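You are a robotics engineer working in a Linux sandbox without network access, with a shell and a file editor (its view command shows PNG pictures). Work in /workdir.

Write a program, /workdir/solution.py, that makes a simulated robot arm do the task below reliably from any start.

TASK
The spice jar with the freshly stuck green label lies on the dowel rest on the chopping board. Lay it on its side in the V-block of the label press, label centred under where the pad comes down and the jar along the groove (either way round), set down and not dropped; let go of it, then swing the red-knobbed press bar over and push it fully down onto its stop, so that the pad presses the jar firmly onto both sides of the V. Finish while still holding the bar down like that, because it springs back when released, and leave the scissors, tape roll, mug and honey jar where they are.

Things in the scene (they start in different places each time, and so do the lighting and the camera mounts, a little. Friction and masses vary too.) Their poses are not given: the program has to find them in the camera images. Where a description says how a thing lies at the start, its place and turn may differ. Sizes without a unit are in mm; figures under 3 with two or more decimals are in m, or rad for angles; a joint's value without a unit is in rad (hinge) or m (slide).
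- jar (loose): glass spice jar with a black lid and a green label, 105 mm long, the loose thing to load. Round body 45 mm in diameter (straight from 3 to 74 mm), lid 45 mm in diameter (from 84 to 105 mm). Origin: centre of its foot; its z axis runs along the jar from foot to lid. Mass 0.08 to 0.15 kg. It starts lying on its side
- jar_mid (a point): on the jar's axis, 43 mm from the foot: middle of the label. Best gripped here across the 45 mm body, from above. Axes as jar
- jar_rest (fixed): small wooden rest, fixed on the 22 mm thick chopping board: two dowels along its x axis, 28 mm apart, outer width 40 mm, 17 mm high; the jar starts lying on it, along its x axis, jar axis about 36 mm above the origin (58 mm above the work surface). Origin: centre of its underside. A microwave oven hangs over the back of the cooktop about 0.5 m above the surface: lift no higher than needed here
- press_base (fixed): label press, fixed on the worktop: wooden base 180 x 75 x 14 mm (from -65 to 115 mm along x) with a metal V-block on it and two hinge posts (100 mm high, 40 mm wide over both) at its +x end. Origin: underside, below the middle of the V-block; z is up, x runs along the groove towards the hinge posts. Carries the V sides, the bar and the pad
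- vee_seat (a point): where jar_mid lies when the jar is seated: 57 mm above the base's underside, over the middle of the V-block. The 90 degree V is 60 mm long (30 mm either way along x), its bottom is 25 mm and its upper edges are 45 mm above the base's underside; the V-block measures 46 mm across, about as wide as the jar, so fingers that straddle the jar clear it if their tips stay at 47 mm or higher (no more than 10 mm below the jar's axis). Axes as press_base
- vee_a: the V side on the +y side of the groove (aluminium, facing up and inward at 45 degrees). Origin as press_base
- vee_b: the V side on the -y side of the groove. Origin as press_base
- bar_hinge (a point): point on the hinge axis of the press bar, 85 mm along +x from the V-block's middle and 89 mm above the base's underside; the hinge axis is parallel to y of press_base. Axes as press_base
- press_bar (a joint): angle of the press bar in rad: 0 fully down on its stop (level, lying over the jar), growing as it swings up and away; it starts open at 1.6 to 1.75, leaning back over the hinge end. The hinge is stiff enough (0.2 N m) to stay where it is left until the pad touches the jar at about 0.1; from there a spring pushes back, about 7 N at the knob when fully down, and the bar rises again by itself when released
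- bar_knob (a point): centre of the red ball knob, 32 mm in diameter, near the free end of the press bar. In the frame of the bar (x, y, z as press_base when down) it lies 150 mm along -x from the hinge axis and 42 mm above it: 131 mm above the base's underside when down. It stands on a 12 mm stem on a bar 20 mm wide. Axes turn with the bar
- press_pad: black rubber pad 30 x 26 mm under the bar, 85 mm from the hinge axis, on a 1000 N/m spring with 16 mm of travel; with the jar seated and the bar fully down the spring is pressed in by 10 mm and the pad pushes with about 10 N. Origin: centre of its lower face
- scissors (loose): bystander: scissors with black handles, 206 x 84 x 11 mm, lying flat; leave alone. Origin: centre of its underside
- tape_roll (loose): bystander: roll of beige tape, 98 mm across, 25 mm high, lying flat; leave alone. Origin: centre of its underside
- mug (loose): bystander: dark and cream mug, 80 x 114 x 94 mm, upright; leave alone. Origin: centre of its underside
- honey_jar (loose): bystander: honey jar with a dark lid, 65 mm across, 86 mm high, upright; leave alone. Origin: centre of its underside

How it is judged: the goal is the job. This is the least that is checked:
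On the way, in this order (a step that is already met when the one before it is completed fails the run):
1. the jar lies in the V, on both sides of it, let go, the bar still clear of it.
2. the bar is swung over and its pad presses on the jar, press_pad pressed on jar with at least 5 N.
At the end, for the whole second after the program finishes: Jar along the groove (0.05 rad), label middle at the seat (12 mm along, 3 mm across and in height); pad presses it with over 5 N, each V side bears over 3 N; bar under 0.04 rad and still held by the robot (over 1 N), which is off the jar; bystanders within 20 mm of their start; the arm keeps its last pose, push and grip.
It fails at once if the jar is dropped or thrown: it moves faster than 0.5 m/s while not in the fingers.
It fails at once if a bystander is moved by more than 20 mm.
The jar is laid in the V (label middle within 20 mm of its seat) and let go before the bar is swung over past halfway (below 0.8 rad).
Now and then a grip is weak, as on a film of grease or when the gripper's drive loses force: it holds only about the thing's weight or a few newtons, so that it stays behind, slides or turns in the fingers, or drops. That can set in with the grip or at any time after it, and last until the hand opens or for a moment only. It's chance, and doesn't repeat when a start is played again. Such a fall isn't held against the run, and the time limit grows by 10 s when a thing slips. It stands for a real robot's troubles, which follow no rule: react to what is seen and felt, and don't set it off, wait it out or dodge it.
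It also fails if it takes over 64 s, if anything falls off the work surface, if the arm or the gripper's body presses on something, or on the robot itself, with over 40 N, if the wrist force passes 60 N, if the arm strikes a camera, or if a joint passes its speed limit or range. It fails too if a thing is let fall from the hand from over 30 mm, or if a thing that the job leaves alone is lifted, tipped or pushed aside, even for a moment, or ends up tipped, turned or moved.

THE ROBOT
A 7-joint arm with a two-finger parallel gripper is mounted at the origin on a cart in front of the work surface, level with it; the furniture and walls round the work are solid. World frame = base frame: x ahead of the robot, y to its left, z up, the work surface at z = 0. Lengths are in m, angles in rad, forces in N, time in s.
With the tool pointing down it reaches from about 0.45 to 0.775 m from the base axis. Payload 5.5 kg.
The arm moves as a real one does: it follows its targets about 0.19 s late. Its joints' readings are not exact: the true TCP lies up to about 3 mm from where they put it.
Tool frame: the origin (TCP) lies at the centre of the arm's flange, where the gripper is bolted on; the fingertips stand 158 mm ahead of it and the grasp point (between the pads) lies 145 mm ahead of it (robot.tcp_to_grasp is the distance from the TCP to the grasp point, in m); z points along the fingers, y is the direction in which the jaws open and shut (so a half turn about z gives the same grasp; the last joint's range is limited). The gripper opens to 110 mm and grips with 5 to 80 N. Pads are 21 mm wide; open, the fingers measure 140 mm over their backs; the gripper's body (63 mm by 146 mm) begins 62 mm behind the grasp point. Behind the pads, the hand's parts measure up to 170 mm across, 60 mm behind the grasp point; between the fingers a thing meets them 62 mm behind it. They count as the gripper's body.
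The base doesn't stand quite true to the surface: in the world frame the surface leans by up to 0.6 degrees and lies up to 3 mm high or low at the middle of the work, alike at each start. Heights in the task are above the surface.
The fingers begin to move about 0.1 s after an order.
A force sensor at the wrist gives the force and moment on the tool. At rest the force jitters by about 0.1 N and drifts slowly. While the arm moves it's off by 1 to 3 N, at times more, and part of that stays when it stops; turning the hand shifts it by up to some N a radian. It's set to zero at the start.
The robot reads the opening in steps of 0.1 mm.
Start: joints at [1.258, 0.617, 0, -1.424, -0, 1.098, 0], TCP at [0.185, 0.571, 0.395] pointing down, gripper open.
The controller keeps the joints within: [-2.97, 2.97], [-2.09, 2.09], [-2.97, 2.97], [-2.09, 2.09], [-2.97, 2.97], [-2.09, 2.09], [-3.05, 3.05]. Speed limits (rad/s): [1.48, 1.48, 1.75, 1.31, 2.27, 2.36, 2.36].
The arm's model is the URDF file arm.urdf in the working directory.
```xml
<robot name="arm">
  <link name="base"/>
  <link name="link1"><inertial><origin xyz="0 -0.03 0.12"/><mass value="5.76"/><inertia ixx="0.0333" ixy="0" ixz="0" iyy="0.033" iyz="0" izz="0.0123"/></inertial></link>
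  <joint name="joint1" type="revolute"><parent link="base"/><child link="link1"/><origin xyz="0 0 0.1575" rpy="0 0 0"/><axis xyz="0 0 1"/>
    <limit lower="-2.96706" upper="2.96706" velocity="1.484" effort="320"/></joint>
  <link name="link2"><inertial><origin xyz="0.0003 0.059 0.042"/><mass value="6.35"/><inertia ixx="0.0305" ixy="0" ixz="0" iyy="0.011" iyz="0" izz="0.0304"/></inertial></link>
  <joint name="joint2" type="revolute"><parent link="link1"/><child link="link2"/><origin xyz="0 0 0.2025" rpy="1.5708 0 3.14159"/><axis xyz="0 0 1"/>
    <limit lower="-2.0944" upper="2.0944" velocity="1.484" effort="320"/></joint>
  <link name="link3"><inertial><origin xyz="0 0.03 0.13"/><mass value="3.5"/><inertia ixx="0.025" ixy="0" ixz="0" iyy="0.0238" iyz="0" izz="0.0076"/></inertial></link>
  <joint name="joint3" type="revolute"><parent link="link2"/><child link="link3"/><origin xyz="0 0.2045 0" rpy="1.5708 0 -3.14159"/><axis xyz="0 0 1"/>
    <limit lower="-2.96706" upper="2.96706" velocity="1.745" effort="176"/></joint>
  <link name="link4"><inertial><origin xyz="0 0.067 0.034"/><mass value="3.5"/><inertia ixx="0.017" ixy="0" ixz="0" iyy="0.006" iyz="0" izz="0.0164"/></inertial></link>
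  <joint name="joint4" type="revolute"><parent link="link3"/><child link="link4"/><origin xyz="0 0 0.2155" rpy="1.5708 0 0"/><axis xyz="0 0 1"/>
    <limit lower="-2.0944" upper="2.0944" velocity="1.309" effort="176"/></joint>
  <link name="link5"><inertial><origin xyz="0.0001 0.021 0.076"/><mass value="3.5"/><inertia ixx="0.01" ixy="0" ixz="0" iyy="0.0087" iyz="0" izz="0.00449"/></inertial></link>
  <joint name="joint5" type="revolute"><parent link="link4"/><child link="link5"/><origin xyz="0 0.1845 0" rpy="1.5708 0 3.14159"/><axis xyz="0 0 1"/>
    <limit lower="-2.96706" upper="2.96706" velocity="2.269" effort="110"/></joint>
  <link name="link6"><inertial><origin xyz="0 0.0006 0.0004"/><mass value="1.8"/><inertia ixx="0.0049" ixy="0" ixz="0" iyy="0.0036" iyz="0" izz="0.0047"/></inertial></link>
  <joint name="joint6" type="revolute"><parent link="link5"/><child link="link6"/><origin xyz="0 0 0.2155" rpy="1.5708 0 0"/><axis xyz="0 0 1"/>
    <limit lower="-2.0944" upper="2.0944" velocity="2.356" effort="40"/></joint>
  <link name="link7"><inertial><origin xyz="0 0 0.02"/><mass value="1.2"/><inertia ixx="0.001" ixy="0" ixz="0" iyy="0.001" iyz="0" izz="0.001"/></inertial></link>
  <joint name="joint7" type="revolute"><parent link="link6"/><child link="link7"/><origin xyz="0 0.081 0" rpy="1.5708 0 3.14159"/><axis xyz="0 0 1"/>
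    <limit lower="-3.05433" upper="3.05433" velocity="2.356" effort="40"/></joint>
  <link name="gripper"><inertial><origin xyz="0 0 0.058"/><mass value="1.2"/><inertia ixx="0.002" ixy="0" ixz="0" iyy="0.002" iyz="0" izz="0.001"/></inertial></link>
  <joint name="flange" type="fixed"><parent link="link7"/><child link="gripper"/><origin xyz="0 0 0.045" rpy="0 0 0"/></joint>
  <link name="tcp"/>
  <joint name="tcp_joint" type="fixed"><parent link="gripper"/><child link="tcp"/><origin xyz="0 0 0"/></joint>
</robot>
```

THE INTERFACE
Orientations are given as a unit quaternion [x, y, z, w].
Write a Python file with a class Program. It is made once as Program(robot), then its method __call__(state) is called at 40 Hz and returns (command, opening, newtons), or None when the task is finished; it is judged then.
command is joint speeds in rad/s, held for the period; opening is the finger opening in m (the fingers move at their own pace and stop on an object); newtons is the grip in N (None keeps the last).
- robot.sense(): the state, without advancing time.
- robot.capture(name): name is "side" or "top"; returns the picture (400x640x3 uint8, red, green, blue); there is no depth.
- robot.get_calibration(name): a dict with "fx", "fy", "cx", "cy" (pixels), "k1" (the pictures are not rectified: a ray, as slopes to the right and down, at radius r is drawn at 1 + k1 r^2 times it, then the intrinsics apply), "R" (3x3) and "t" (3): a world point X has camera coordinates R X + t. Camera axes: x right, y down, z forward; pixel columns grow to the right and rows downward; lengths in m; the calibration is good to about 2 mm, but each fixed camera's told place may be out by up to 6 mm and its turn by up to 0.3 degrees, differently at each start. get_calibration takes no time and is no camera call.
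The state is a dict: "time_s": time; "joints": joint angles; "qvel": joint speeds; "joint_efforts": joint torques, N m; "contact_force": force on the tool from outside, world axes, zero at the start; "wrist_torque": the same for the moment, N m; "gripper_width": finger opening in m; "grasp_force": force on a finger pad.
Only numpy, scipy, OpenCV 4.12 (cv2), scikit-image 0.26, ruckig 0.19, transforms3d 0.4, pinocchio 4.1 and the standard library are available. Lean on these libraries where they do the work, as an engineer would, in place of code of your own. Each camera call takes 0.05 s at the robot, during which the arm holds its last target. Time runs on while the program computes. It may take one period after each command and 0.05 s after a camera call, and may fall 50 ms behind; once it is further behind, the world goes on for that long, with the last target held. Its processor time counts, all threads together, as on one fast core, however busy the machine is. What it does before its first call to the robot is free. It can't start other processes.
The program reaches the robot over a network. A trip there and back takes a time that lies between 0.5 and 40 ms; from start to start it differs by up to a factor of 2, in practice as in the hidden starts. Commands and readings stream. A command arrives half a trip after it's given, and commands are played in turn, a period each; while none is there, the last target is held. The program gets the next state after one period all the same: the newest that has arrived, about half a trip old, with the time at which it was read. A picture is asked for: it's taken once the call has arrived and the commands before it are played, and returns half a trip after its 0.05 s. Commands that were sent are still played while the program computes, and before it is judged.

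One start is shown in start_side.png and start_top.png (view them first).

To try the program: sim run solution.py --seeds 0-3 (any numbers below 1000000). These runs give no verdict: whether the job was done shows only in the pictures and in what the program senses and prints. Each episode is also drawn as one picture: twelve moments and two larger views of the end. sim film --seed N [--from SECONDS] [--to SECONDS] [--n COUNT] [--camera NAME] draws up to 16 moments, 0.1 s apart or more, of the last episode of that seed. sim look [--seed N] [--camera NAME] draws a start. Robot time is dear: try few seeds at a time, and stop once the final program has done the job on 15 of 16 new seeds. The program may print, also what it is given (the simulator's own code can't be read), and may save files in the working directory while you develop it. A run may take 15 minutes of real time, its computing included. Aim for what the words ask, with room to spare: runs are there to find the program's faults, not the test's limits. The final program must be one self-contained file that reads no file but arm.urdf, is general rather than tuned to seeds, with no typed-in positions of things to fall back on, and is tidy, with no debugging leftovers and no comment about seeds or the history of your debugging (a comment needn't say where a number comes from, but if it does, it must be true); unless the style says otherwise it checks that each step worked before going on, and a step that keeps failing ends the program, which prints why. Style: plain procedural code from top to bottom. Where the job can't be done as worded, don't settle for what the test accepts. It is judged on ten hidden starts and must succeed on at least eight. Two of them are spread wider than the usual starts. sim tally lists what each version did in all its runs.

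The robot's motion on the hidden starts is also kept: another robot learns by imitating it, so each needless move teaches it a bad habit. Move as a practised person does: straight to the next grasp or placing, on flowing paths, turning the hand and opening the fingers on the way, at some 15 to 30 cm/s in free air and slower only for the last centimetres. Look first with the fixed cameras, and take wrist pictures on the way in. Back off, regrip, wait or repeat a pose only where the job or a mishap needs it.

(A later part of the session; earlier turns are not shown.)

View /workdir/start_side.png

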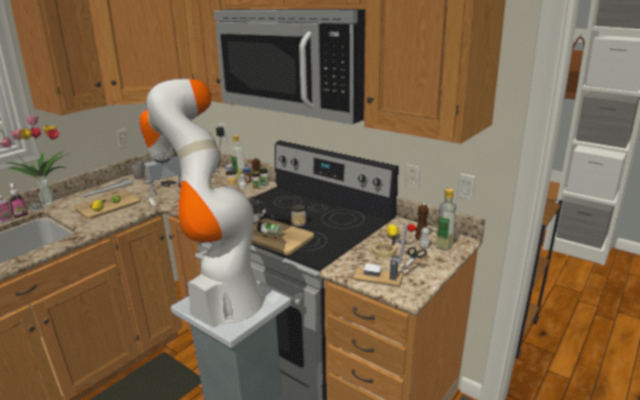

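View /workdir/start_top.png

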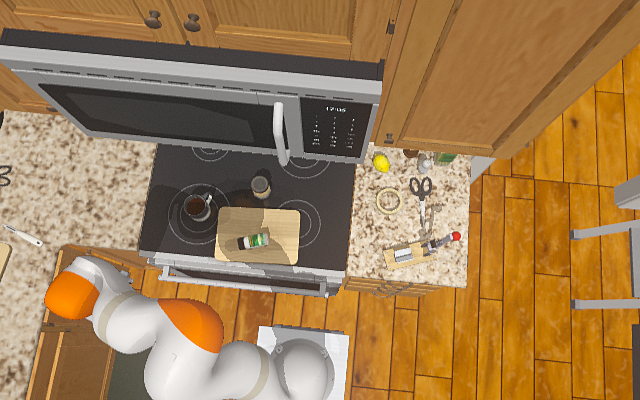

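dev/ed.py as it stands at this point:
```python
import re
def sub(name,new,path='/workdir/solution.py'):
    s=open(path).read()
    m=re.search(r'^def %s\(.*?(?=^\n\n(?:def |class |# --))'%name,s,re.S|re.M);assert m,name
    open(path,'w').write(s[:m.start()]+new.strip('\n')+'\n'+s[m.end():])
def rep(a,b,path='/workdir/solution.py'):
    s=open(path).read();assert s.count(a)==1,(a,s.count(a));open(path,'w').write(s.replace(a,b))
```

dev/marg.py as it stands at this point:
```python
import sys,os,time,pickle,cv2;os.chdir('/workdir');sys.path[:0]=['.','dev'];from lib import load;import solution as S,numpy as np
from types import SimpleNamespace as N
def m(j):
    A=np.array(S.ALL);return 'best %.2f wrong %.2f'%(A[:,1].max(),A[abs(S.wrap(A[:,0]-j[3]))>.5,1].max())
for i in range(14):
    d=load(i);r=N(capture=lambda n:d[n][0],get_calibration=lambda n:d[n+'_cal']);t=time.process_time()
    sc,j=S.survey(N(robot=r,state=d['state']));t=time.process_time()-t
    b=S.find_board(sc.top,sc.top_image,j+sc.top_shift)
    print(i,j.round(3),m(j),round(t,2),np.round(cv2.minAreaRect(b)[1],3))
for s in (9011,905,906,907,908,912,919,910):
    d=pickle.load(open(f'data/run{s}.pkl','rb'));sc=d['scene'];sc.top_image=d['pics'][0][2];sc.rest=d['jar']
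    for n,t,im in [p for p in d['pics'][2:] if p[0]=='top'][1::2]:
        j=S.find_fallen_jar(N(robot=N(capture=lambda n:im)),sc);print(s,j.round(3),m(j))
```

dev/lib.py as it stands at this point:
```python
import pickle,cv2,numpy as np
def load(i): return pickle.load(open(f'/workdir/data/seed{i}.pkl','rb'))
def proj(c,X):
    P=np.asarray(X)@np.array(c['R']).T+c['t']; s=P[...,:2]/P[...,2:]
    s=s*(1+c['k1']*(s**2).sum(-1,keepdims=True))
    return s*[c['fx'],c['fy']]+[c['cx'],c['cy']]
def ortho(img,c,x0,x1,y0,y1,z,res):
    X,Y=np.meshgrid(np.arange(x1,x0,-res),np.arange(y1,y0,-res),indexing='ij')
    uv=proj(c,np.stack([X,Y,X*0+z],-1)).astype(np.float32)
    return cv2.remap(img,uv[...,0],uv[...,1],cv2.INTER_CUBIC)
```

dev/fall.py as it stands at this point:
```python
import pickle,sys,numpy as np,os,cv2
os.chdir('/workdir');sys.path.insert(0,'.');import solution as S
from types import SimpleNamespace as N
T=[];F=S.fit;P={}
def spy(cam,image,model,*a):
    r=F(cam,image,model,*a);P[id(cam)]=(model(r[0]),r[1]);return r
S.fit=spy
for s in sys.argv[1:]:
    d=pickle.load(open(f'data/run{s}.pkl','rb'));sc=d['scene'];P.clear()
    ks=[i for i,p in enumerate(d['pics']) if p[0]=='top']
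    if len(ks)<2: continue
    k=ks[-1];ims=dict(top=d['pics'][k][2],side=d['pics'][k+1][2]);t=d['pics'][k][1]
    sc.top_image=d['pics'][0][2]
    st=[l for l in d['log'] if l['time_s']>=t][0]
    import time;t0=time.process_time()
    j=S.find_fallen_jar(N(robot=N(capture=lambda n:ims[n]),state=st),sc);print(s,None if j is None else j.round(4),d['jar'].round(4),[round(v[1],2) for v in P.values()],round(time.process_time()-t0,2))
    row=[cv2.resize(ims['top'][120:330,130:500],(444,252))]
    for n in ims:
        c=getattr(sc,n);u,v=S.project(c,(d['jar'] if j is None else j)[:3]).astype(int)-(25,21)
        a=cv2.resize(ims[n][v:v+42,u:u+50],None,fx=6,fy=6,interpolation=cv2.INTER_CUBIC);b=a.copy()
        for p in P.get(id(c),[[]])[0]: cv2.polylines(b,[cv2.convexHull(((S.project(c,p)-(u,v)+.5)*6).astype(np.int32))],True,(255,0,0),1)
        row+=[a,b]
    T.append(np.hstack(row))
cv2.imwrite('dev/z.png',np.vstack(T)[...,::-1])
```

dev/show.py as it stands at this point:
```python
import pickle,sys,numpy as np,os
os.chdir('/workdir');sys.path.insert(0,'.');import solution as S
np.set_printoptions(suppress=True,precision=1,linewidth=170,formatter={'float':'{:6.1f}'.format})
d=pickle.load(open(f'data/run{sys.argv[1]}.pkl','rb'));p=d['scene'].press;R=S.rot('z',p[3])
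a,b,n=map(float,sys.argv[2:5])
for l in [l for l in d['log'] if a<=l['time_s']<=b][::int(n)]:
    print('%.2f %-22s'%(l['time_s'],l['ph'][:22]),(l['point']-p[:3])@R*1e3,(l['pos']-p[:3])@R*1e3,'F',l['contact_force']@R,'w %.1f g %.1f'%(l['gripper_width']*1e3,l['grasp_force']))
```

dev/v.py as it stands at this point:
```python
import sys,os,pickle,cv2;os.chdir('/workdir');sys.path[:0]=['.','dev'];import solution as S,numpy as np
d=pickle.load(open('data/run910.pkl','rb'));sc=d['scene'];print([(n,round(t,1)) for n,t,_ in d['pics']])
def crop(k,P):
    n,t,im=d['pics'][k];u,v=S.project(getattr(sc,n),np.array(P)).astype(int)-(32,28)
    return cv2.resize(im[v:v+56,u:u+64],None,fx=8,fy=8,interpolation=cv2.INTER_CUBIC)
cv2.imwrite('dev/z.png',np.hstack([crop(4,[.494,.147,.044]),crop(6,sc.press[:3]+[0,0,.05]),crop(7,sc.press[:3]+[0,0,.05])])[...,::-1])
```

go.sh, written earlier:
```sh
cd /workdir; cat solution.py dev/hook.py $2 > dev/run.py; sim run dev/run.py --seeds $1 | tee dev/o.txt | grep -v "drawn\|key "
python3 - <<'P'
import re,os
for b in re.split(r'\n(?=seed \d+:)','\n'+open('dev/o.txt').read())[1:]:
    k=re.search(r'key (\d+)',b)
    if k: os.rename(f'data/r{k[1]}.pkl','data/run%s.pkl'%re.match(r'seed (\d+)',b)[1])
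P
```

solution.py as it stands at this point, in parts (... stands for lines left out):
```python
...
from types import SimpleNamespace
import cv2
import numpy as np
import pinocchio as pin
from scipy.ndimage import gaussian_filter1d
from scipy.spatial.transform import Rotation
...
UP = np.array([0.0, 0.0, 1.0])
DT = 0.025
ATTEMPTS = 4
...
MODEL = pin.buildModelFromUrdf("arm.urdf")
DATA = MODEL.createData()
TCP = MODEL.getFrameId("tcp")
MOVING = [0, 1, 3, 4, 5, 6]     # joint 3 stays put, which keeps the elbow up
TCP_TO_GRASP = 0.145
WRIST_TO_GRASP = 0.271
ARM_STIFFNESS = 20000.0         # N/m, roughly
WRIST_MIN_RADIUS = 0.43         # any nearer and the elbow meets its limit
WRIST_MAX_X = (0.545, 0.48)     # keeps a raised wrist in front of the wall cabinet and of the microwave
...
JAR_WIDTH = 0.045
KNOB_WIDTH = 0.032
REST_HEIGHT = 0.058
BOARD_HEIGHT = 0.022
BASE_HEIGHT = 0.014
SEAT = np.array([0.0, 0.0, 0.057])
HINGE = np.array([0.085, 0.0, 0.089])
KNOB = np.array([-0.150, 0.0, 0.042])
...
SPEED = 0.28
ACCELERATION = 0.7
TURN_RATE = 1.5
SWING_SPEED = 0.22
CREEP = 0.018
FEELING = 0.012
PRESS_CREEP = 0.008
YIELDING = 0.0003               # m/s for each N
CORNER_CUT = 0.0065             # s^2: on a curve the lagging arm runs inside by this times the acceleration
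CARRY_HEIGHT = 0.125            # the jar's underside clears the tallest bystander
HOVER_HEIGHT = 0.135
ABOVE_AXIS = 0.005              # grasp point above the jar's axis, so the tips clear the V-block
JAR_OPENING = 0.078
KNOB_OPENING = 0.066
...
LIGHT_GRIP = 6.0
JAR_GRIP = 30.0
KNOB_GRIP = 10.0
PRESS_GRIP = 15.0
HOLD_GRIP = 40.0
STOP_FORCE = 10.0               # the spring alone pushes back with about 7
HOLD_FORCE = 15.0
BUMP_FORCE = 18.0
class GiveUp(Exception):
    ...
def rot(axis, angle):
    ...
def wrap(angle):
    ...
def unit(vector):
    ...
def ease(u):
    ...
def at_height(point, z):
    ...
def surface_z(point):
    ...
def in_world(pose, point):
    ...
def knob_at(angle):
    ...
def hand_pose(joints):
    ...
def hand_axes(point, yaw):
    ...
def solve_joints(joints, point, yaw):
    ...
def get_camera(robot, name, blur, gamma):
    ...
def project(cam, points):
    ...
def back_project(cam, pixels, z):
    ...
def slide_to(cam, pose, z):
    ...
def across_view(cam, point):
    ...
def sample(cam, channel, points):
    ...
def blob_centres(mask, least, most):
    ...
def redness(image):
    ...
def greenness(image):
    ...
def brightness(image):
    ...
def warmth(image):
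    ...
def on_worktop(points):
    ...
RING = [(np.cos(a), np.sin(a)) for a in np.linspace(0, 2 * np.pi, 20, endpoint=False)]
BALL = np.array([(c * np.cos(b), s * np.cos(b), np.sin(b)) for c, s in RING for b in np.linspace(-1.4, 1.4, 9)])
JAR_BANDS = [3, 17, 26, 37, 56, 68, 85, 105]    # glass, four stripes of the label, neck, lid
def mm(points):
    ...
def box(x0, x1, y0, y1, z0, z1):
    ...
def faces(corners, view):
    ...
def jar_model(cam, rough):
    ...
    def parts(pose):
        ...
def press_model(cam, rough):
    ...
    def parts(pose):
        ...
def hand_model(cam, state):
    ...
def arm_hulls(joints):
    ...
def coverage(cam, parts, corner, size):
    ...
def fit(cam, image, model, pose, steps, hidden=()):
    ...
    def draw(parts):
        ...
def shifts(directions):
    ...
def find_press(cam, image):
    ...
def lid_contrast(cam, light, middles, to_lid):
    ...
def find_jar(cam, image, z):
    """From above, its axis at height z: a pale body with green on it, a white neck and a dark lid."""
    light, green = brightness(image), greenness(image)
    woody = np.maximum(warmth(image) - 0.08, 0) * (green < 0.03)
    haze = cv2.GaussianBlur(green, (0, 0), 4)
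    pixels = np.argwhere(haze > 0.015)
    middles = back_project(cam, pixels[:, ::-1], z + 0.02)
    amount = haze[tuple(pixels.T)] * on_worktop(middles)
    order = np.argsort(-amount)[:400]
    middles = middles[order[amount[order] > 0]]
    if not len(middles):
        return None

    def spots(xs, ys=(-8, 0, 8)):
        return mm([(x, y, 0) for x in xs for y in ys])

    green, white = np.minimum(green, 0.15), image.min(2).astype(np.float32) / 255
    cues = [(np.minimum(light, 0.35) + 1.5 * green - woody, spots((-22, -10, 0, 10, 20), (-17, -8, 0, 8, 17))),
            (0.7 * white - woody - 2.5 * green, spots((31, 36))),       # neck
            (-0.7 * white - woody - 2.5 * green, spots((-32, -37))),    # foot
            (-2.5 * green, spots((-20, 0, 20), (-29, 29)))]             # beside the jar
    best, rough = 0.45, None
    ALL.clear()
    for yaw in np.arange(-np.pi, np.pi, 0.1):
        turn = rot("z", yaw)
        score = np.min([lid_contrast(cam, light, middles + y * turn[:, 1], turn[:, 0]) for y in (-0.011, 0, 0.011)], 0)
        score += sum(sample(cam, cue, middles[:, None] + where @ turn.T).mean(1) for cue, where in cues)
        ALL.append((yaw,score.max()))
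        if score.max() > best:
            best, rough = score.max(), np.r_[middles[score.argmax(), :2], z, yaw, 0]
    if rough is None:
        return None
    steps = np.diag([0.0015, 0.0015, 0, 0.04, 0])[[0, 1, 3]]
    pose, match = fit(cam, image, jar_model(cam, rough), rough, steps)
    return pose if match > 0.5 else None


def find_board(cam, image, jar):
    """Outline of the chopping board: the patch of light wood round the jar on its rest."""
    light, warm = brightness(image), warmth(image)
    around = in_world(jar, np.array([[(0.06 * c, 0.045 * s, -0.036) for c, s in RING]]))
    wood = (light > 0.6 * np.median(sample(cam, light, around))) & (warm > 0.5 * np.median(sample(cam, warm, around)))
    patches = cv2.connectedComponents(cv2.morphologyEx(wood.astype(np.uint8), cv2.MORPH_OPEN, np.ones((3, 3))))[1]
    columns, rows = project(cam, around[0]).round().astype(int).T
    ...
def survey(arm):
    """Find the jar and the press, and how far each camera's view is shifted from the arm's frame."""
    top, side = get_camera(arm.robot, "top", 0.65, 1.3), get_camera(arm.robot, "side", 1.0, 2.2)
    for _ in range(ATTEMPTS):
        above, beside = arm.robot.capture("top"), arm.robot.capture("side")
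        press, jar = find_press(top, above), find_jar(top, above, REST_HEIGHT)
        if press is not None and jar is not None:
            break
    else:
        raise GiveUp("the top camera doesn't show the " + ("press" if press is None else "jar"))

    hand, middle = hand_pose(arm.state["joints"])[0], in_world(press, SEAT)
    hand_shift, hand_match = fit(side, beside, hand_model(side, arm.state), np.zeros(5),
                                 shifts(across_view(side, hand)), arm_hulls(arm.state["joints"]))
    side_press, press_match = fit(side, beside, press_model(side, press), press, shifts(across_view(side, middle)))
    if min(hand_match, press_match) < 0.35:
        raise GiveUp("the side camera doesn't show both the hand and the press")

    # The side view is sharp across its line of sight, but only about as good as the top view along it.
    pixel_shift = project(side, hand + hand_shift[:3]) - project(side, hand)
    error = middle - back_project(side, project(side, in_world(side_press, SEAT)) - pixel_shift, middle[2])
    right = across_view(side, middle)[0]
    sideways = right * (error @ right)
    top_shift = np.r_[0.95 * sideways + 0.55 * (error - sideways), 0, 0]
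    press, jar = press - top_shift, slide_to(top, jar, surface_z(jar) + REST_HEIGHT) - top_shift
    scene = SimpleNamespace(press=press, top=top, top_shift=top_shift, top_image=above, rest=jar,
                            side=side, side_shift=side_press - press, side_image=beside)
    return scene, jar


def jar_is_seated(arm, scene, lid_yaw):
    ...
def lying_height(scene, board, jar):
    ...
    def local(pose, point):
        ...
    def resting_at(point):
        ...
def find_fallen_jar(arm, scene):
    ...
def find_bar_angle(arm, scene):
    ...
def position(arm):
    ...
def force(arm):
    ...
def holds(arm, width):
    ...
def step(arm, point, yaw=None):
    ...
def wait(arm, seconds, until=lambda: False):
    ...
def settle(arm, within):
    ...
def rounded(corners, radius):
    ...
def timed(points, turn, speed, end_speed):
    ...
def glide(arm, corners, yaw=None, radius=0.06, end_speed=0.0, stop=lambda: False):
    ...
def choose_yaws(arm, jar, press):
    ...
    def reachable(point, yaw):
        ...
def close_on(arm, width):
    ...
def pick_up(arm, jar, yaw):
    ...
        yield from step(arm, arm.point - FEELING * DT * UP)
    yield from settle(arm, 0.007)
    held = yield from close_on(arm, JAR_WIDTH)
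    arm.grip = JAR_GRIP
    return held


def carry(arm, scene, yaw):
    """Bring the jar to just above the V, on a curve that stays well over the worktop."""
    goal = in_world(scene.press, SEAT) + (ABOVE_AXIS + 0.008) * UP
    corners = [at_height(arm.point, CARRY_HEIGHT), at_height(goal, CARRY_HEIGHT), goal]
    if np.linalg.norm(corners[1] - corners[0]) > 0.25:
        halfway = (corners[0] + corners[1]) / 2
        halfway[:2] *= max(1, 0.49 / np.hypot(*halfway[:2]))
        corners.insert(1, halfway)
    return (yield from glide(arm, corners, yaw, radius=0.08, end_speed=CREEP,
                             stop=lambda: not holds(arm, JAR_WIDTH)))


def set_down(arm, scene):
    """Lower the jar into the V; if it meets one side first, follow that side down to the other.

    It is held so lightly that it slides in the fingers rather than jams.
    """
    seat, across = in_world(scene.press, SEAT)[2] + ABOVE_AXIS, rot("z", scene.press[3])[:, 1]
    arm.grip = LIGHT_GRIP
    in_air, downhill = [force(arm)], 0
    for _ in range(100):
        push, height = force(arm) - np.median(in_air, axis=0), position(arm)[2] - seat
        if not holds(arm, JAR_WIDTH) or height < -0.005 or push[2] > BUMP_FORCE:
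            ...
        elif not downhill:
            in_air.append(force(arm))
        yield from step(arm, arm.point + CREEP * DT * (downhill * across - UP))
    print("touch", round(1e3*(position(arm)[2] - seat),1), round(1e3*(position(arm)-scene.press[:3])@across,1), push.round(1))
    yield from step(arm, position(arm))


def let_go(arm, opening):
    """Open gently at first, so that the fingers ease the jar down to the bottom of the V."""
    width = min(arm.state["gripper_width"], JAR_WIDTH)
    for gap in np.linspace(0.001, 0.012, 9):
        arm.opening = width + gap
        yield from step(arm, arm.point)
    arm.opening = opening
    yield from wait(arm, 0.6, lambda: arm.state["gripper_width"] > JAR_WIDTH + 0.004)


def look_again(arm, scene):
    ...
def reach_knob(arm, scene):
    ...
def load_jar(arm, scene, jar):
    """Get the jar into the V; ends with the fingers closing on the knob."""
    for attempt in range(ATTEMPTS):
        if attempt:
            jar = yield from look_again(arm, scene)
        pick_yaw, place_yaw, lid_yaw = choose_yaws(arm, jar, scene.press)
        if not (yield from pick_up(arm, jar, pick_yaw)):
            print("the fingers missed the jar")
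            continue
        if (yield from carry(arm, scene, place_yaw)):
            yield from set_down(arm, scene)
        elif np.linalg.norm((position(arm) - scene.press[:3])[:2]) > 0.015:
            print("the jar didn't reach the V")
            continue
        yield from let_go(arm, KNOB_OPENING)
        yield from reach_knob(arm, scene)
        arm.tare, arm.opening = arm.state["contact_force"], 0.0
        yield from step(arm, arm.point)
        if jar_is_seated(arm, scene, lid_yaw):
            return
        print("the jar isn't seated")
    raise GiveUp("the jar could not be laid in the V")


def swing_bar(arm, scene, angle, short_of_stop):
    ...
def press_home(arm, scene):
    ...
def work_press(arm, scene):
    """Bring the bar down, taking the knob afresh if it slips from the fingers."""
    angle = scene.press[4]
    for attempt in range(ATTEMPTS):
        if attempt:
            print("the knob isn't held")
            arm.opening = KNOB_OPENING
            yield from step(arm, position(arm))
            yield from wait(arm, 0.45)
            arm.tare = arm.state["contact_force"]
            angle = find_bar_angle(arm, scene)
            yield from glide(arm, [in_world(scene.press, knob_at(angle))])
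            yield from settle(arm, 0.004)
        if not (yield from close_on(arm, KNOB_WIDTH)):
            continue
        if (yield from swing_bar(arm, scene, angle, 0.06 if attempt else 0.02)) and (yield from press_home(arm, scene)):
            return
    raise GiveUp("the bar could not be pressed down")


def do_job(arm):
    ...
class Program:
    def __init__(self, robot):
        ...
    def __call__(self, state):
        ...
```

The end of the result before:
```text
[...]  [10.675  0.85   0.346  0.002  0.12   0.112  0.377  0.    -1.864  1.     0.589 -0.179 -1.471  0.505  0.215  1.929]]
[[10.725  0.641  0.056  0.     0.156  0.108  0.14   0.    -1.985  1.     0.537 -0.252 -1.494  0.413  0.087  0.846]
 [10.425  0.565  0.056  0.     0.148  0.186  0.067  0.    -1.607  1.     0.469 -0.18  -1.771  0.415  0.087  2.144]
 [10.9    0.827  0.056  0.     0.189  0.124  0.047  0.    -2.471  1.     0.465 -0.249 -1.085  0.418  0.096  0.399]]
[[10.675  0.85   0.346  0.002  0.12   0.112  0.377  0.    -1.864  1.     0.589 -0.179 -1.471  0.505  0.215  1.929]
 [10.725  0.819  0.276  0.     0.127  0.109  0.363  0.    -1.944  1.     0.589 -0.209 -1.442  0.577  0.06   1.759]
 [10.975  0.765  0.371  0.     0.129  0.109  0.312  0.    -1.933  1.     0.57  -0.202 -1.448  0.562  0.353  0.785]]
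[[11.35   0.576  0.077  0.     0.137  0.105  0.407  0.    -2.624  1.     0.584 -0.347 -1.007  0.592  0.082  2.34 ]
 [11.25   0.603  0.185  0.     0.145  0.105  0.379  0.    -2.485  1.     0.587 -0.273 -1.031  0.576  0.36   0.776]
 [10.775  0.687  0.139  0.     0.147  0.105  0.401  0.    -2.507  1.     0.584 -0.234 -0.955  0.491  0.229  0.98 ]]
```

```bash
cd /workdir; cat > dev/e7.py <<'E'
from ed import *
s=open('/workdir/solution.py').read()
a=s.index("    green, white = np");b=s.index("    best, rough = 0.45")
rep(s[a:b],'''    green = np.minimum(green, 0.15)
    cues = [(np.minimum(light, 0.35) + 1.5 * green - woody, spots((-22, -10, 0, 10, 20), (-17, -8, 0, 8, 17))),
            (np.minimum(light, 0.35) - 2 * woody - 2.5 * green, spots((-36, 33), (-14, 0, 14))),
            (-2.5 * green, spots((-20, 0, 20), (-29, 29)))]
''')
rep("    def spots(xs, ys=(-8, 0, 8)):","    def spots(xs, ys):")
rep("best, rough = 0.45","best, rough = 0.7")
rep('''    pose, match = fit(cam, image, jar_model(cam, rough), rough, steps)
    return pose if match > 0.5 else None
''','''    pose, match = fit(cam, image, jar_model(cam, rough), rough, steps)

    # The black cooktop beyond the foot can pass for a lid, but the neck is whiter than the foot.
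    ends = in_world(pose, spots((31, 36, -31, -36), (-8, 0, 8)) + 0.02 * UP).reshape(2, -1, 3)
    neck, foot = sample(cam, image.min(2), ends).mean(1)
    print("neck/foot",round(foot/neck,2))
    if foot > 1.1 * neck and lid_contrast(cam, light, pose[None, :3] + 0.02 * UP, -rot("z", pose[3])[:, 0])[0] > 0.2:
        rough = pose + (0, 0, 0, np.pi, 0)
        pose, match = fit(cam, image, jar_model(cam, rough), rough, steps)
    return pose if match > 0.5 else None
''')
E
cd dev; python3 e7.py; cd ..; OMP_NUM_THREADS=1 python3 dev/marg.py | paste - -
```

```text
neck/foot 0.79	0 [0.502 0.332 0.059 0.988 0.   ] best 1.34 wrong 0.90 0.58 [0.202 0.299]
neck/foot 0.77	1 [0.449 0.112 0.058 1.377 0.   ] best 1.35 wrong 0.87 0.86 [0.3   0.201]
neck/foot 0.74	2 [0.458 0.227 0.058 0.71  0.   ] best 1.30 wrong 1.01 0.45 [0.301 0.202]
neck/foot 0.78	3 [0.448 0.128 0.058 1.265 0.   ] best 1.33 wrong 0.85 0.39 [0.3   0.202]
neck/foot 0.77	4 [0.523 0.166 0.058 0.94  0.   ] best 1.29 wrong 0.79 0.7 [0.299 0.201]
neck/foot 0.76	5 [0.427 0.239 0.058 0.801 0.   ] best 1.27 wrong 0.93 0.72 [0.299 0.201]
neck/foot 0.82	6 [0.474 0.121 0.058 1.827 0.   ] best 1.20 wrong 0.77 0.59 [0.3   0.202]
neck/foot 0.78	7 [0.465 0.207 0.058 1.111 0.   ] best 1.33 wrong 0.82 0.65 [0.202 0.299]
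neck/foot 0.77	8 [0.468 0.221 0.058 0.832 0.   ] best 1.25 wrong 1.01 0.6 [0.3   0.201]
neck/foot 0.76	9 [0.456 0.104 0.057 0.83  0.   ] best 1.32 wrong 0.90 0.48 [0.201 0.299]
neck/foot 0.78	10 [0.447 0.21  0.058 1.207 0.   ] best 1.21 wrong 0.81 0.52 [0.202 0.299]
neck/foot 0.78	11 [0.465 0.229 0.058 1.25  0.   ] best 1.31 wrong 0.94 0.83 [0.299 0.202]
neck/foot 0.76	12 [0.481 0.205 0.058 1.277 0.   ] best 1.35 wrong 0.79 0.81 [0.3   0.202]
neck/foot 0.78	13 [0.473 0.276 0.059 1.657 0.   ] best 1.27 wrong 0.96 0.56 [0.301 0.202]
neck/foot 0.8	9011 [0.465 0.228 0.058 1.255 0.   ] best 1.31 wrong 0.93
neck/foot 0.9	905 [ 0.461 -0.174  0.02   1.483  0.   ] best 1.29 wrong 1.07
neck/foot 0.81	906 [0.474 0.121 0.058 1.824 0.   ] best 1.20 wrong 0.81
neck/foot 0.8	907 [0.436 0.146 0.044 1.106 0.   ] best 1.33 wrong 1.11
neck/foot 0.86	908 [ 0.446 -0.04   0.021  1.838  0.   ] best 1.27 wrong 1.17
neck/foot 0.83	912 [ 0.564 -0.11   0.02   1.249  0.   ] best 1.29 wrong 1.02
neck/foot 0.83	912 [ 0.563 -0.109  0.02   1.228  0.   ] best 1.28 wrong 1.03
neck/foot 0.84	912 [ 0.561 -0.108  0.02   1.211  0.   ] best 1.29 wrong 1.06
neck/foot 0.9	919 [ 0.519 -0.139  0.02   1.446  0.   ] best 1.33 wrong 1.15
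neck/foot 1.3	910 [0.495 0.148 0.044 1.05  0.   ] best 1.36 wrong 1.36
neck/foot 0.81	910 [ 0.424 -0.249  0.054  1.468  0.   ] best 1.32 wrong 0.88
```

```bash
cd /workdir; cat > dev/e8.py <<'E'
from ed import *
import re
p='/workdir/solution.py';s=open(p).read()
s=re.sub(r'^ *(print\("(neck/foot|corr|centre|touch|stop)\b.*|ALL.*)\n','',s,flags=re.M);open(p,'w').write(s)
rep('''    side_press, press_match = fit(side, beside, press_model(side, press), press, shifts(across_view(side, middle)))
''','''    side_press, press_match = fit(side, beside, press_model(side, press), press + hand_shift,
                                  shifts(across_view(side, middle)))
''')
sub('carry','''
def carry(arm, scene, yaw):
    """Bring the jar over the V, on a curve that stays well over the worktop. False if it is lost on the way."""
    goal = in_world(scene.press, SEAT) + (ABOVE_AXIS + 0.008) * UP
    for _ in range(2):
        corners = [at_height(arm.point, CARRY_HEIGHT), at_height(goal, CARRY_HEIGHT), goal]
        if np.linalg.norm(corners[1] - corners[0]) > 0.25:
            halfway = (corners[0] + corners[1]) / 2
            halfway[:2] *= max(1, 0.49 / np.hypot(*halfway[:2]))
            corners.insert(1, halfway)
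        arrived = yield from glide(arm, corners, yaw, radius=0.08, end_speed=CREEP,
                                   stop=lambda: not holds(arm, JAR_WIDTH))
        if arrived or np.linalg.norm((position(arm) - goal)[:2]) < 0.015:
            return True
        if not holds(arm, JAR_WIDTH):
            return False
    raise GiveUp("the way to the press is blocked")
''')
s=open(p).read();a=s.index("        if (yield from carry(");b=s.index("        yield from let_go(")
rep(s[a:b],'''        if not (yield from carry(arm, scene, place_yaw)):
            print("the jar slipped from the fingers")
            continue
        yield from set_down(arm, scene)
''')
rep('''def let_go(arm, opening):''','def let_go(arm):');rep("let_go(arm, KNOB_OPENING)","let_go(arm)");rep("    arm.opening = opening\n","    arm.opening = KNOB_OPENING\n")
E
cd dev; python3 e8.py; cd ..; cat > dev/basin.py <<'E'
import sys,os;os.chdir('/workdir');sys.path[:0]=['.','dev'];from lib import load;import solution as S,numpy as np
from types import SimpleNamespace as N
rng=np.random.default_rng(1);F=S.fit;M=[]
def spy(*a):
    r=F(*a);M.append(r[1]);return r
S.fit=spy
for i in range(14):
    d=load(i);out=[]
    for k in range(5):
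        C={n:dict(d[n+'_cal']) for n in('top','side')}
        for n in C:
            a=rng.uniform(0,6.3);C[n]['t']=C[n]['t']+(k>0)*np.array([np.cos(a),np.sin(a),0])*(.010 if n=='side' else .007)
        M.clear();sc,j=S.survey(N(robot=N(capture=lambda n:d[n][k%3],get_calibration=lambda n:C[n]),state=d['state']))
        right=S.across_view(sc.side,sc.press[:3])[0]
        px=S.project(sc.side,(sc.press+sc.side_shift)[:3])
        if not k: p0,px0,m=sc.press,px,np.round(M,2)
        else: out.append('%5.1f/%.1f'%((sc.press-p0)[:3]@right*1e3,np.linalg.norm(px-px0)))
    print(i,m,*out)
E
OMP_NUM_THREADS=1 python3 dev/basin.py
cat > dev/knob.py <<'E'

_Q=Program
class Program(_Q):
    """dev only: loosens the fingers on the knob during the swing or the press"""
    def __call__(s,st):
        o=super().__call__(st);L=_REC['log'][-1]
        if o is None: return o
        k=int(abs(_REC['jar'][0])*1e5)%2
        if not hasattr(s,'t0') and L['ph'].startswith('swing') and (L['pos'][2]<.15 if k else L['pos'][2]<.22): s.t0=st['time_s'];print('INJECT',L['pos'].round(3))
        if hasattr(s,'t0') and st['time_s']<s.t0+.35: return o[0],.035,o[2]
        return o
E
bash dev/go.sh 3,10,12 dev/knob.py; bash dev/go.sh 2,13,14,15 dev/drop.py
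```

```text
0 [0.84 0.86 0.82 0.84]  -1.1/0.0   1.8/0.0   0.9/0.0  -1.1/0.1
1 [0.78 0.82 0.78 0.82]   0.6/0.0   1.4/0.0   0.8/0.1  -0.0/0.0
2 [0.81 0.88 0.82 0.85]  -5.4/2.8   0.0/0.0  -0.0/0.0 -14.4/0.1
3 [0.84 0.88 0.8  0.85]   0.2/0.1  -1.4/0.1   0.9/0.0  -1.3/0.0
4 [0.87 0.89 0.8  0.85]   0.2/0.0   0.9/0.0  -0.2/0.0  -0.8/0.0
5 [0.82 0.91 0.82 0.9 ]  -0.2/0.0 -10.8/0.1  -3.5/0.0   1.3/0.0
6 [0.83 0.86 0.74 0.84]   0.5/0.0  -0.3/0.0   0.9/0.1  -1.2/0.0
7 [0.84 0.88 0.88 0.84]   0.8/0.0 -11.9/0.1 -12.4/0.1 -12.1/0.0
8 [0.86 0.9  0.74 0.84]  -0.6/0.0  -1.2/0.0  -1.0/0.0   1.3/0.0
9 [0.82 0.83 0.88 0.9 ]  -5.7/2.3   1.8/0.1   1.2/0.1   1.2/0.0
10 [0.79 0.92 0.71 0.82]   1.3/0.0   0.8/0.0  -0.5/0.0   0.0/0.0
11 [0.8  0.89 0.76 0.75]   0.2/0.1 -19.5/0.6   0.9/0.1   0.5/0.0
12 [0.78 0.89 0.87 0.85]   0.2/0.0   0.9/0.0  -0.3/0.0   0.7/0.0
13 [0.82 0.86 0.85 0.9 ]  -0.8/0.0  -0.6/0.0  -1.2/0.1   2.0/0.0
seed 3: ran (15.0 s, 0.21 s of it while the program computed)
  peaks (forces smoothed over 0.04 s; joint_speed as a share of its limit): {'wrist_N': 28.2, 'joint_speed': 0.56}
  printed:
    press [ 0.4287 -0.3145 -0.0036 -1.3788  1.7181] jar [0.4483 0.1277 0.0575 1.2646 0.    ] shift [-0.0004 -0.007 ]
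    the jar lies +0.5 mm along the groove from its seat and +1.4 mm above it
    INJECT [ 0.417 -0.26   0.149]
    done: holding the bar on its stop with 21 N
    end force [ 3.6  3.2 19.2] t 12.6083
seed 10: ran (15.22 s, 0.12 s of it while the program computed)
  peaks (forces smoothed over 0.04 s; joint_speed as a share of its limit): {'wrist_N': 26.8, 'joint_speed': 0.48}
  printed:
    press [ 0.4359 -0.3223 -0.0035 -1.5967  1.7674] jar [0.4473 0.2104 0.0582 1.2069 0.    ] shift [0.0016 0.0043]
    the jar lies -0.2 mm along the groove from its seat and +2.9 mm above it
    INJECT [ 0.439 -0.267  0.147]
    done: holding the bar on its stop with 21 N
    end force [ 1.4  0.  19.3] t 12.8417
seed 12: stopped at 10.77 s: the arm or the gripper's body pressed on something with over 40 N (gripper body/arm wrist3 on press_bar_c3) (10.77 s, 0.12 s of it while the program computed)
  peaks (forces smoothed over 0.04 s; joint_speed as a share of its limit): {'wrist_N': 41.55, 'joint_speed': 0.58}
  printed:
    press [ 0.5394 -0.2383 -0.0029 -1.5882  1.7419] jar [0.4807 0.2055 0.0582 1.2773 0.    ] shift [-0.0024  0.0031]
    the jar lies +1.2 mm along the groove from its seat and -0.2 mm above it
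    INJECT [ 0.536 -0.242  0.218]
3 run
seed 2: ran (26.38 s, 0.81 s of it while the program computed)
  peaks (forces smoothed over 0.04 s; joint_speed as a share of its limit): {'wrist_N': 26.55, 'joint_speed': 0.52}
  printed:
    press [ 0.4503 -0.3019 -0.0035 -1.6248  1.7168] jar [0.4577 0.227  0.0583 0.7097 0.    ] shift [0.0033 0.0003]
    INJECT 0.35 [0.465 0.17  0.122]
    the jar slipped from the fingers
    the fingers missed the jar
    the fingers missed the jar
    the fingers missed the jar
    giving up: the jar could not be laid in the V
    end force [0.4 0.7 0.9] t 24.0
seed 13: ran (20.83 s, 0.47 s of it while the program computed)
  peaks (forces smoothed over 0.04 s; joint_speed as a share of its limit): {'wrist_N': 30.79, 'joint_speed': 0.49}
  printed:
    press [ 0.429  -0.3099 -0.0035 -1.5461  1.7322] jar [0.473  0.276  0.0586 1.6567 0.    ] shift [0.0063 0.0021]
    INJECT 0.35 [0.478 0.212 0.123]
    the jar slipped from the fingers
    the jar lies +0.8 mm along the groove from its seat and +1.9 mm above it
    done: holding the bar on its stop with 19 N
    end force [  1.7 -10.6  16.6] t 18.45
seed 14: ran (21.05 s, 0.59 s of it while the program computed)
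  peaks (forces smoothed over 0.04 s; joint_speed as a share of its limit): {'wrist_N': 31.39, 'joint_speed': 0.69}
  printed:
    press [ 0.4634 -0.3317 -0.0036 -1.2404  1.7788] jar [0.4915 0.188  0.0581 0.9643 0.    ] shift [-0.0031  0.0061]
    INJECT 0.45 [0.489 0.07  0.125]
    the jar slipped from the fingers
    the jar lies +0.7 mm along the groove from its seat and -1.1 mm above it
    done: holding the bar on its stop with 14 N
    end force [  8.5 -12.2  10.3] t 18.6583
seed 15: ran (31.72 s, 0.66 s of it while the program computed)
  peaks (forces smoothed over 0.04 s; joint_speed as a share of its limit): {'wrist_N': 29.84, 'joint_speed': 0.45}
  printed:
    press [ 0.4903 -0.2758 -0.0032 -1.6467  1.632 ] jar [0.4597 0.217  0.0582 1.8168 0.    ] shift [0.0003 0.0042]
    INJECT 0.35 [0.467 0.161 0.122]
    the jar slipped from the fingers
    the jar lies -34.5 mm along the groove from its seat and +5.6 mm above it
    the jar isn't seated
    the jar lies +1.5 mm along the groove from its seat and +3.2 mm above it
    done: holding the bar on its stop with 19 N
    end force [ 0.9 -9.7 17.3] t 29.3333
4 run
```

```bash
cd /workdir; for s in 2 15 14 13; do cp data/run$s.pkl data/run92$s.pkl; done; python3 dev/fall.py 2 15 14; python3 dev/show.py 2 6 13 2 | grep "pick_up" | grep -v glide | head -30; python3 dev/show.py 14 16.5 21 3 | cut -c1-140; cat > dev/v.py <<'E'
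import sys,os,pickle,cv2;os.chdir('/workdir');sys.path[:0]=['.','dev'];import solution as S,numpy as np
d=pickle.load(open('data/run15.pkl','rb'));sc=d['scene'];print([(n,round(t,1)) for n,t,_ in d['pics']])
def crop(k):
    n,t,im=d['pics'][k];u,v=S.project(getattr(sc,n),np.array([.46,-.1,.03])).astype(int)-(100,50)
    return cv2.resize(im[v:v+100,u:u+180],None,fx=4.5,fy=4.5,interpolation=cv2.INTER_CUBIC)
cv2.imwrite('dev/m.png',np.vstack([np.hstack([crop(3),crop(4)]),np.hstack([crop(6),crop(7)])])[...,::-1])
E
python3 dev/v.py
```

View /workdir/dev/z.png

View /workdir/dev/m.png

```text
2 [ 0.6459 -0.1637  0.0201  0.3316  0.    ] [0.4577 0.227  0.0583 0.7097 0.    ] [np.float64(0.76)] 0.44
15 [ 0.4884 -0.2758  0.0538  1.4926  0.    ] [0.4597 0.217  0.0582 1.8168 0.    ] [np.float64(0.83)] 0.31
14 [ 0.4784 -0.0563  0.0208  1.4982  0.    ] [0.4915 0.188  0.0581 0.9643 0.    ] [np.float64(0.79)] 0.24
10.32 pick_up                [-148.6  187.9   43.9] [-148.8  187.7   55.1] F [   0.5    0.3   -2.1] w 78.0 g 0.0
10.37 pick_up                [-148.6  187.9   43.3] [-148.7  187.7   51.3] F [   0.6   -0.2   -1.0] w 78.0 g 0.0
10.42 pick_up                [-148.6  187.9   42.7] [-148.7  187.7   48.7] F [   0.3   -0.5   -0.4] w 78.0 g 0.0
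10.47 pick_up                [-148.6  187.9   42.1] [-148.6  187.7   46.8] F [   0.1   -0.3   -0.4] w 78.0 g 0.0
10.52 pick_up                [-148.6  187.9   41.5] [-148.6  187.8   45.5] F [  -0.1    0.2   -0.5] w 78.0 g 0.0
10.57 pick_up                [-148.6  187.9   40.9] [-148.6  187.8   44.4] F [   0.1   -0.1   -0.4] w 78.0 g 0.0
10.62 pick_up                [-148.6  187.9   40.3] [-148.6  187.8   43.6] F [   0.1    0.1   -0.1] w 78.0 g 0.0
10.67 pick_up                [-148.6  187.9   39.7] [-148.5  187.8   42.8] F [   0.0    0.2   -0.4] w 78.0 g 0.0
10.72 pick_up                [-148.6  187.9   39.1] [-148.5  187.8   42.1] F [  -0.3    0.2    0.0] w 78.0 g 0.0
10.77 pick_up                [-148.6  187.9   38.5] [-148.5  187.9   41.5] F [   0.2    0.1   -0.0] w 78.0 g 0.0
10.82 pick_up                [-148.6  187.9   37.9] [-148.5  187.9   40.8] F [   0.4    0.1    0.2] w 78.0 g 0.0
10.87 pick_up                [-148.6  187.9   37.3] [-148.5  187.9   40.2] F [   0.4   -0.1    0.1] w 78.0 g 0.0
10.92 pick_up                [-148.6  187.9   36.7] [-148.5  187.8   39.6] F [   0.3   -0.1    0.5] w 78.0 g 0.0
10.97 pick_up                [-148.6  187.9   36.1] [-148.6  187.9   39.0] F [  -0.1   -0.1    0.0] w 78.0 g 0.0
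11.02 pick_up                [-148.6  187.9   35.5] [-148.5  187.9   38.4] F [   0.2   -0.2    0.2] w 78.0 g 0.0
11.07 pick_up                [-148.6  187.9   34.9] [-148.5  187.8   37.8] F [   0.4   -0.4    0.4] w 78.0 g 0.0
11.12 pick_up                [-148.6  187.9   34.3] [-148.5  187.8   37.2] F [   0.0   -0.5    0.3] w 78.0 g 0.0
16.51 swing_bar              [ 152.0   -3.5  229.8] [ 157.0   -3.3  226.9] F [   0.6   -5.8   -3.3] w 31.4 g 10.0
16.58 swing_bar              [ 144.4   -3.6  233.7] [ 156.4   -3.4  227.2] F [   0.6   -2.5   -3.7] w 31.4 g 10.0
16.66 swing_bar              [ 132.8   -3.6  238.5] [ 154.2   -3.4  228.2] F [   0.1    0.5   -6.6] w 31.4 g 10.0
16.73 swing_bar              [ 117.4   -3.6  242.9] [ 149.5   -3.5  230.4] F [  -0.4    1.6   -9.9] w 31.4 g 10.0
16.81 swing_bar              [ 100.8   -3.6  245.3] [ 141.6   -3.5  233.7] F [  -1.8    0.4  -13.2] w 31.4 g 10.0
16.88 swing_bar              [  84.1   -3.6  245.8] [ 130.5   -3.5  237.5] F [  -0.4   -1.0  -13.7] w 31.4 g 10.0
16.96 swing_bar              [  67.3   -3.6  244.6] [ 117.0   -3.4  240.8] F [   0.3   -2.2  -13.9] w 31.4 g 10.0
17.03 swing_bar              [  50.8   -3.7  241.6] [ 101.9   -3.4  243.1] F [   0.8   -4.9  -11.8] w 31.4 g 10.0
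17.11 swing_bar              [  34.7   -3.8  237.0] [  86.1   -3.4  243.8] F [   2.3   -4.3   -9.5] w 31.4 g 10.0
17.18 swing_bar              [  19.1   -3.9  230.7] [  69.9   -3.4  242.8] F [   2.4   -4.4   -7.5] w 31.4 g 10.0
17.26 swing_bar              [   4.3   -4.0  222.8] [  53.8   -3.4  240.2] F [   2.5   -4.6   -6.3] w 31.4 g 10.0
17.33 swing_bar              [  -9.5   -4.1  213.4] [  37.9   -3.4  235.8] F [   2.7   -3.2   -6.5] w 31.4 g 10.0
17.41 swing_bar              [ -22.4   -4.2  202.7] [  22.5   -3.4  229.8] F [   2.8   -1.4   -5.3] w 31.4 g 10.0
17.48 swing_bar              [ -34.0   -4.2  190.6] [   7.8   -3.4  222.1] F [   4.8   -0.7   -5.6] w 31.4 g 10.0
17.56 swing_bar              [ -44.2   -4.2  177.4] [  -6.0   -3.4  213.0] F [   5.2   -0.3   -4.7] w 31.4 g 10.0
17.63 swing_bar              [ -52.8   -4.2  163.1] [ -18.7   -3.4  202.5] F [   5.9    0.8   -4.9] w 31.4 g 10.0
17.71 swing_bar              [ -58.5   -4.2  149.9] [ -30.3   -3.4  190.7] F [   5.2    3.0   -3.1] w 31.3 g 15.0
17.78 swing_bar              [ -61.7   -4.1  140.0] [ -40.4   -3.3  177.9] F [   4.1    4.3   -3.5] w 31.3 g 15.0
17.86 swing_bar              [ -63.4   -4.0  133.8] [ -48.6   -3.3  165.0] F [   3.8    4.7   -2.6] w 31.3 g 15.0
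17.93 swing_bar              [ -63.9   -3.9  131.3] [ -54.6   -3.3  153.4] F [   4.6    7.0   -2.7] w 31.3 g 15.0
18.01 press_home             [ -64.0   -3.8  130.8] [ -58.5   -3.3  144.2] F [   7.3    7.9   -1.7] w 31.3 g 15.0
18.08 press_home             [ -64.2   -3.8  130.3] [ -60.8   -3.2  138.2] F [   8.7    8.0   -0.3] w 31.3 g 15.0
18.16 press_home             [ -64.3   -3.8  129.7] [ -61.9   -3.1  134.7] F [   9.7    7.5    1.1] w 31.3 g 15.0
18.23 press_home             [ -64.5   -3.8  129.1] [ -62.5   -3.1  132.7] F [  10.4    7.0    2.0] w 31.3 g 15.0
18.31 press_home             [ -64.7   -3.8  128.5] [ -62.9   -3.1  131.5] F [  10.6    6.3    3.3] w 31.3 g 15.0
18.38 press_home/wait        [ -64.7   -3.8  130.4] [ -63.1   -3.0  130.8] F [   8.3    2.2   27.7] w 30.8 g 40.0
18.46 press_home/wait        [ -64.7   -3.8  130.4] [ -63.1   -3.0  130.7] F [   9.1    1.2   29.8] w 30.8 g 40.0
18.53 press_home/wait        [ -64.7   -3.8  130.4] [ -63.1   -3.1  130.9] F [  11.6    2.3   20.5] w 30.8 g 40.0
18.61 press_home/wait        [ -64.7   -3.8  130.4] [ -63.1   -3.1  131.0] F [  13.4    3.1   15.1] w 30.8 g 40.0
18.68 HOLD                   [ -64.7   -3.8  130.4] [ -63.1   -3.1  131.0] F [  14.3    3.9   12.5] w 30.8 g 40.0
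18.76 HOLD                   [ -64.7   -3.8  130.4] [ -63.2   -3.1  131.1] F [  14.8    4.1   11.2] w 30.8 g 40.0
18.83 HOLD                   [ -64.7   -3.8  130.4] [ -63.2   -3.1  131.0] F [  15.1    4.0   10.2] w 30.8 g 40.0
18.91 HOLD                   [ -64.7   -3.8  130.4] [ -63.2   -3.1  131.1] F [  15.2    4.3   10.1] w 30.8 g 40.0
18.98 HOLD                   [ -64.7   -3.8  130.4] [ -63.1   -3.1  131.1] F [  15.4    4.1   10.0] w 30.8 g 40.0
19.06 HOLD                   [ -64.7   -3.8  130.4] [ -63.2   -3.1  131.1] F [  15.3    4.3   10.0] w 30.8 g 40.0
19.13 HOLD                   [ -64.7   -3.8  130.4] [ -63.2   -3.1  131.1] F [  15.3    4.1    9.9] w 30.8 g 40.0
19.21 HOLD                   [ -64.7   -3.8  130.4] [ -63.1   -3.1  131.1] F [  15.3    4.2    9.6] w 30.8 g 40.0
19.28 HOLD                   [ -64.7   -3.8  130.4] [ -63.2   -3.1  131.1] F [  15.4    4.1    9.9] w 30.8 g 40.0
19.36 HOLD                   [ -64.7   -3.8  130.4] [ -63.2   -3.1  131.1] F [  15.5    4.2    9.7] w 30.8 g 40.0
19.43 HOLD                   [ -64.7   -3.8  130.4] [ -63.2   -3.1  131.1] F [  15.3    4.3    9.7] w 30.8 g 40.0
19.51 HOLD                   [ -64.7   -3.8  130.4] [ -63.2   -3.1  131.1] F [  15.4    4.3    9.9] w 30.8 g 40.0
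19.58 HOLD                   [ -64.7   -3.8  130.4] [ -63.2   -3.1  131.1] F [  15.4    4.1    9.9] w 30.8 g 40.0
19.66                        [ -64.7   -3.8  130.4] [ -63.2   -3.1  131.1] F [  15.3    4.4    9.8] w 30.8 g 40.0
[('top', 0), ('side', 0), ('top', 6.5), ('top', 7.0), ('side', 15.9), ('top', 19.2), ('top', 19.4), ('side', 26.7), ('side', 30.3)]
```

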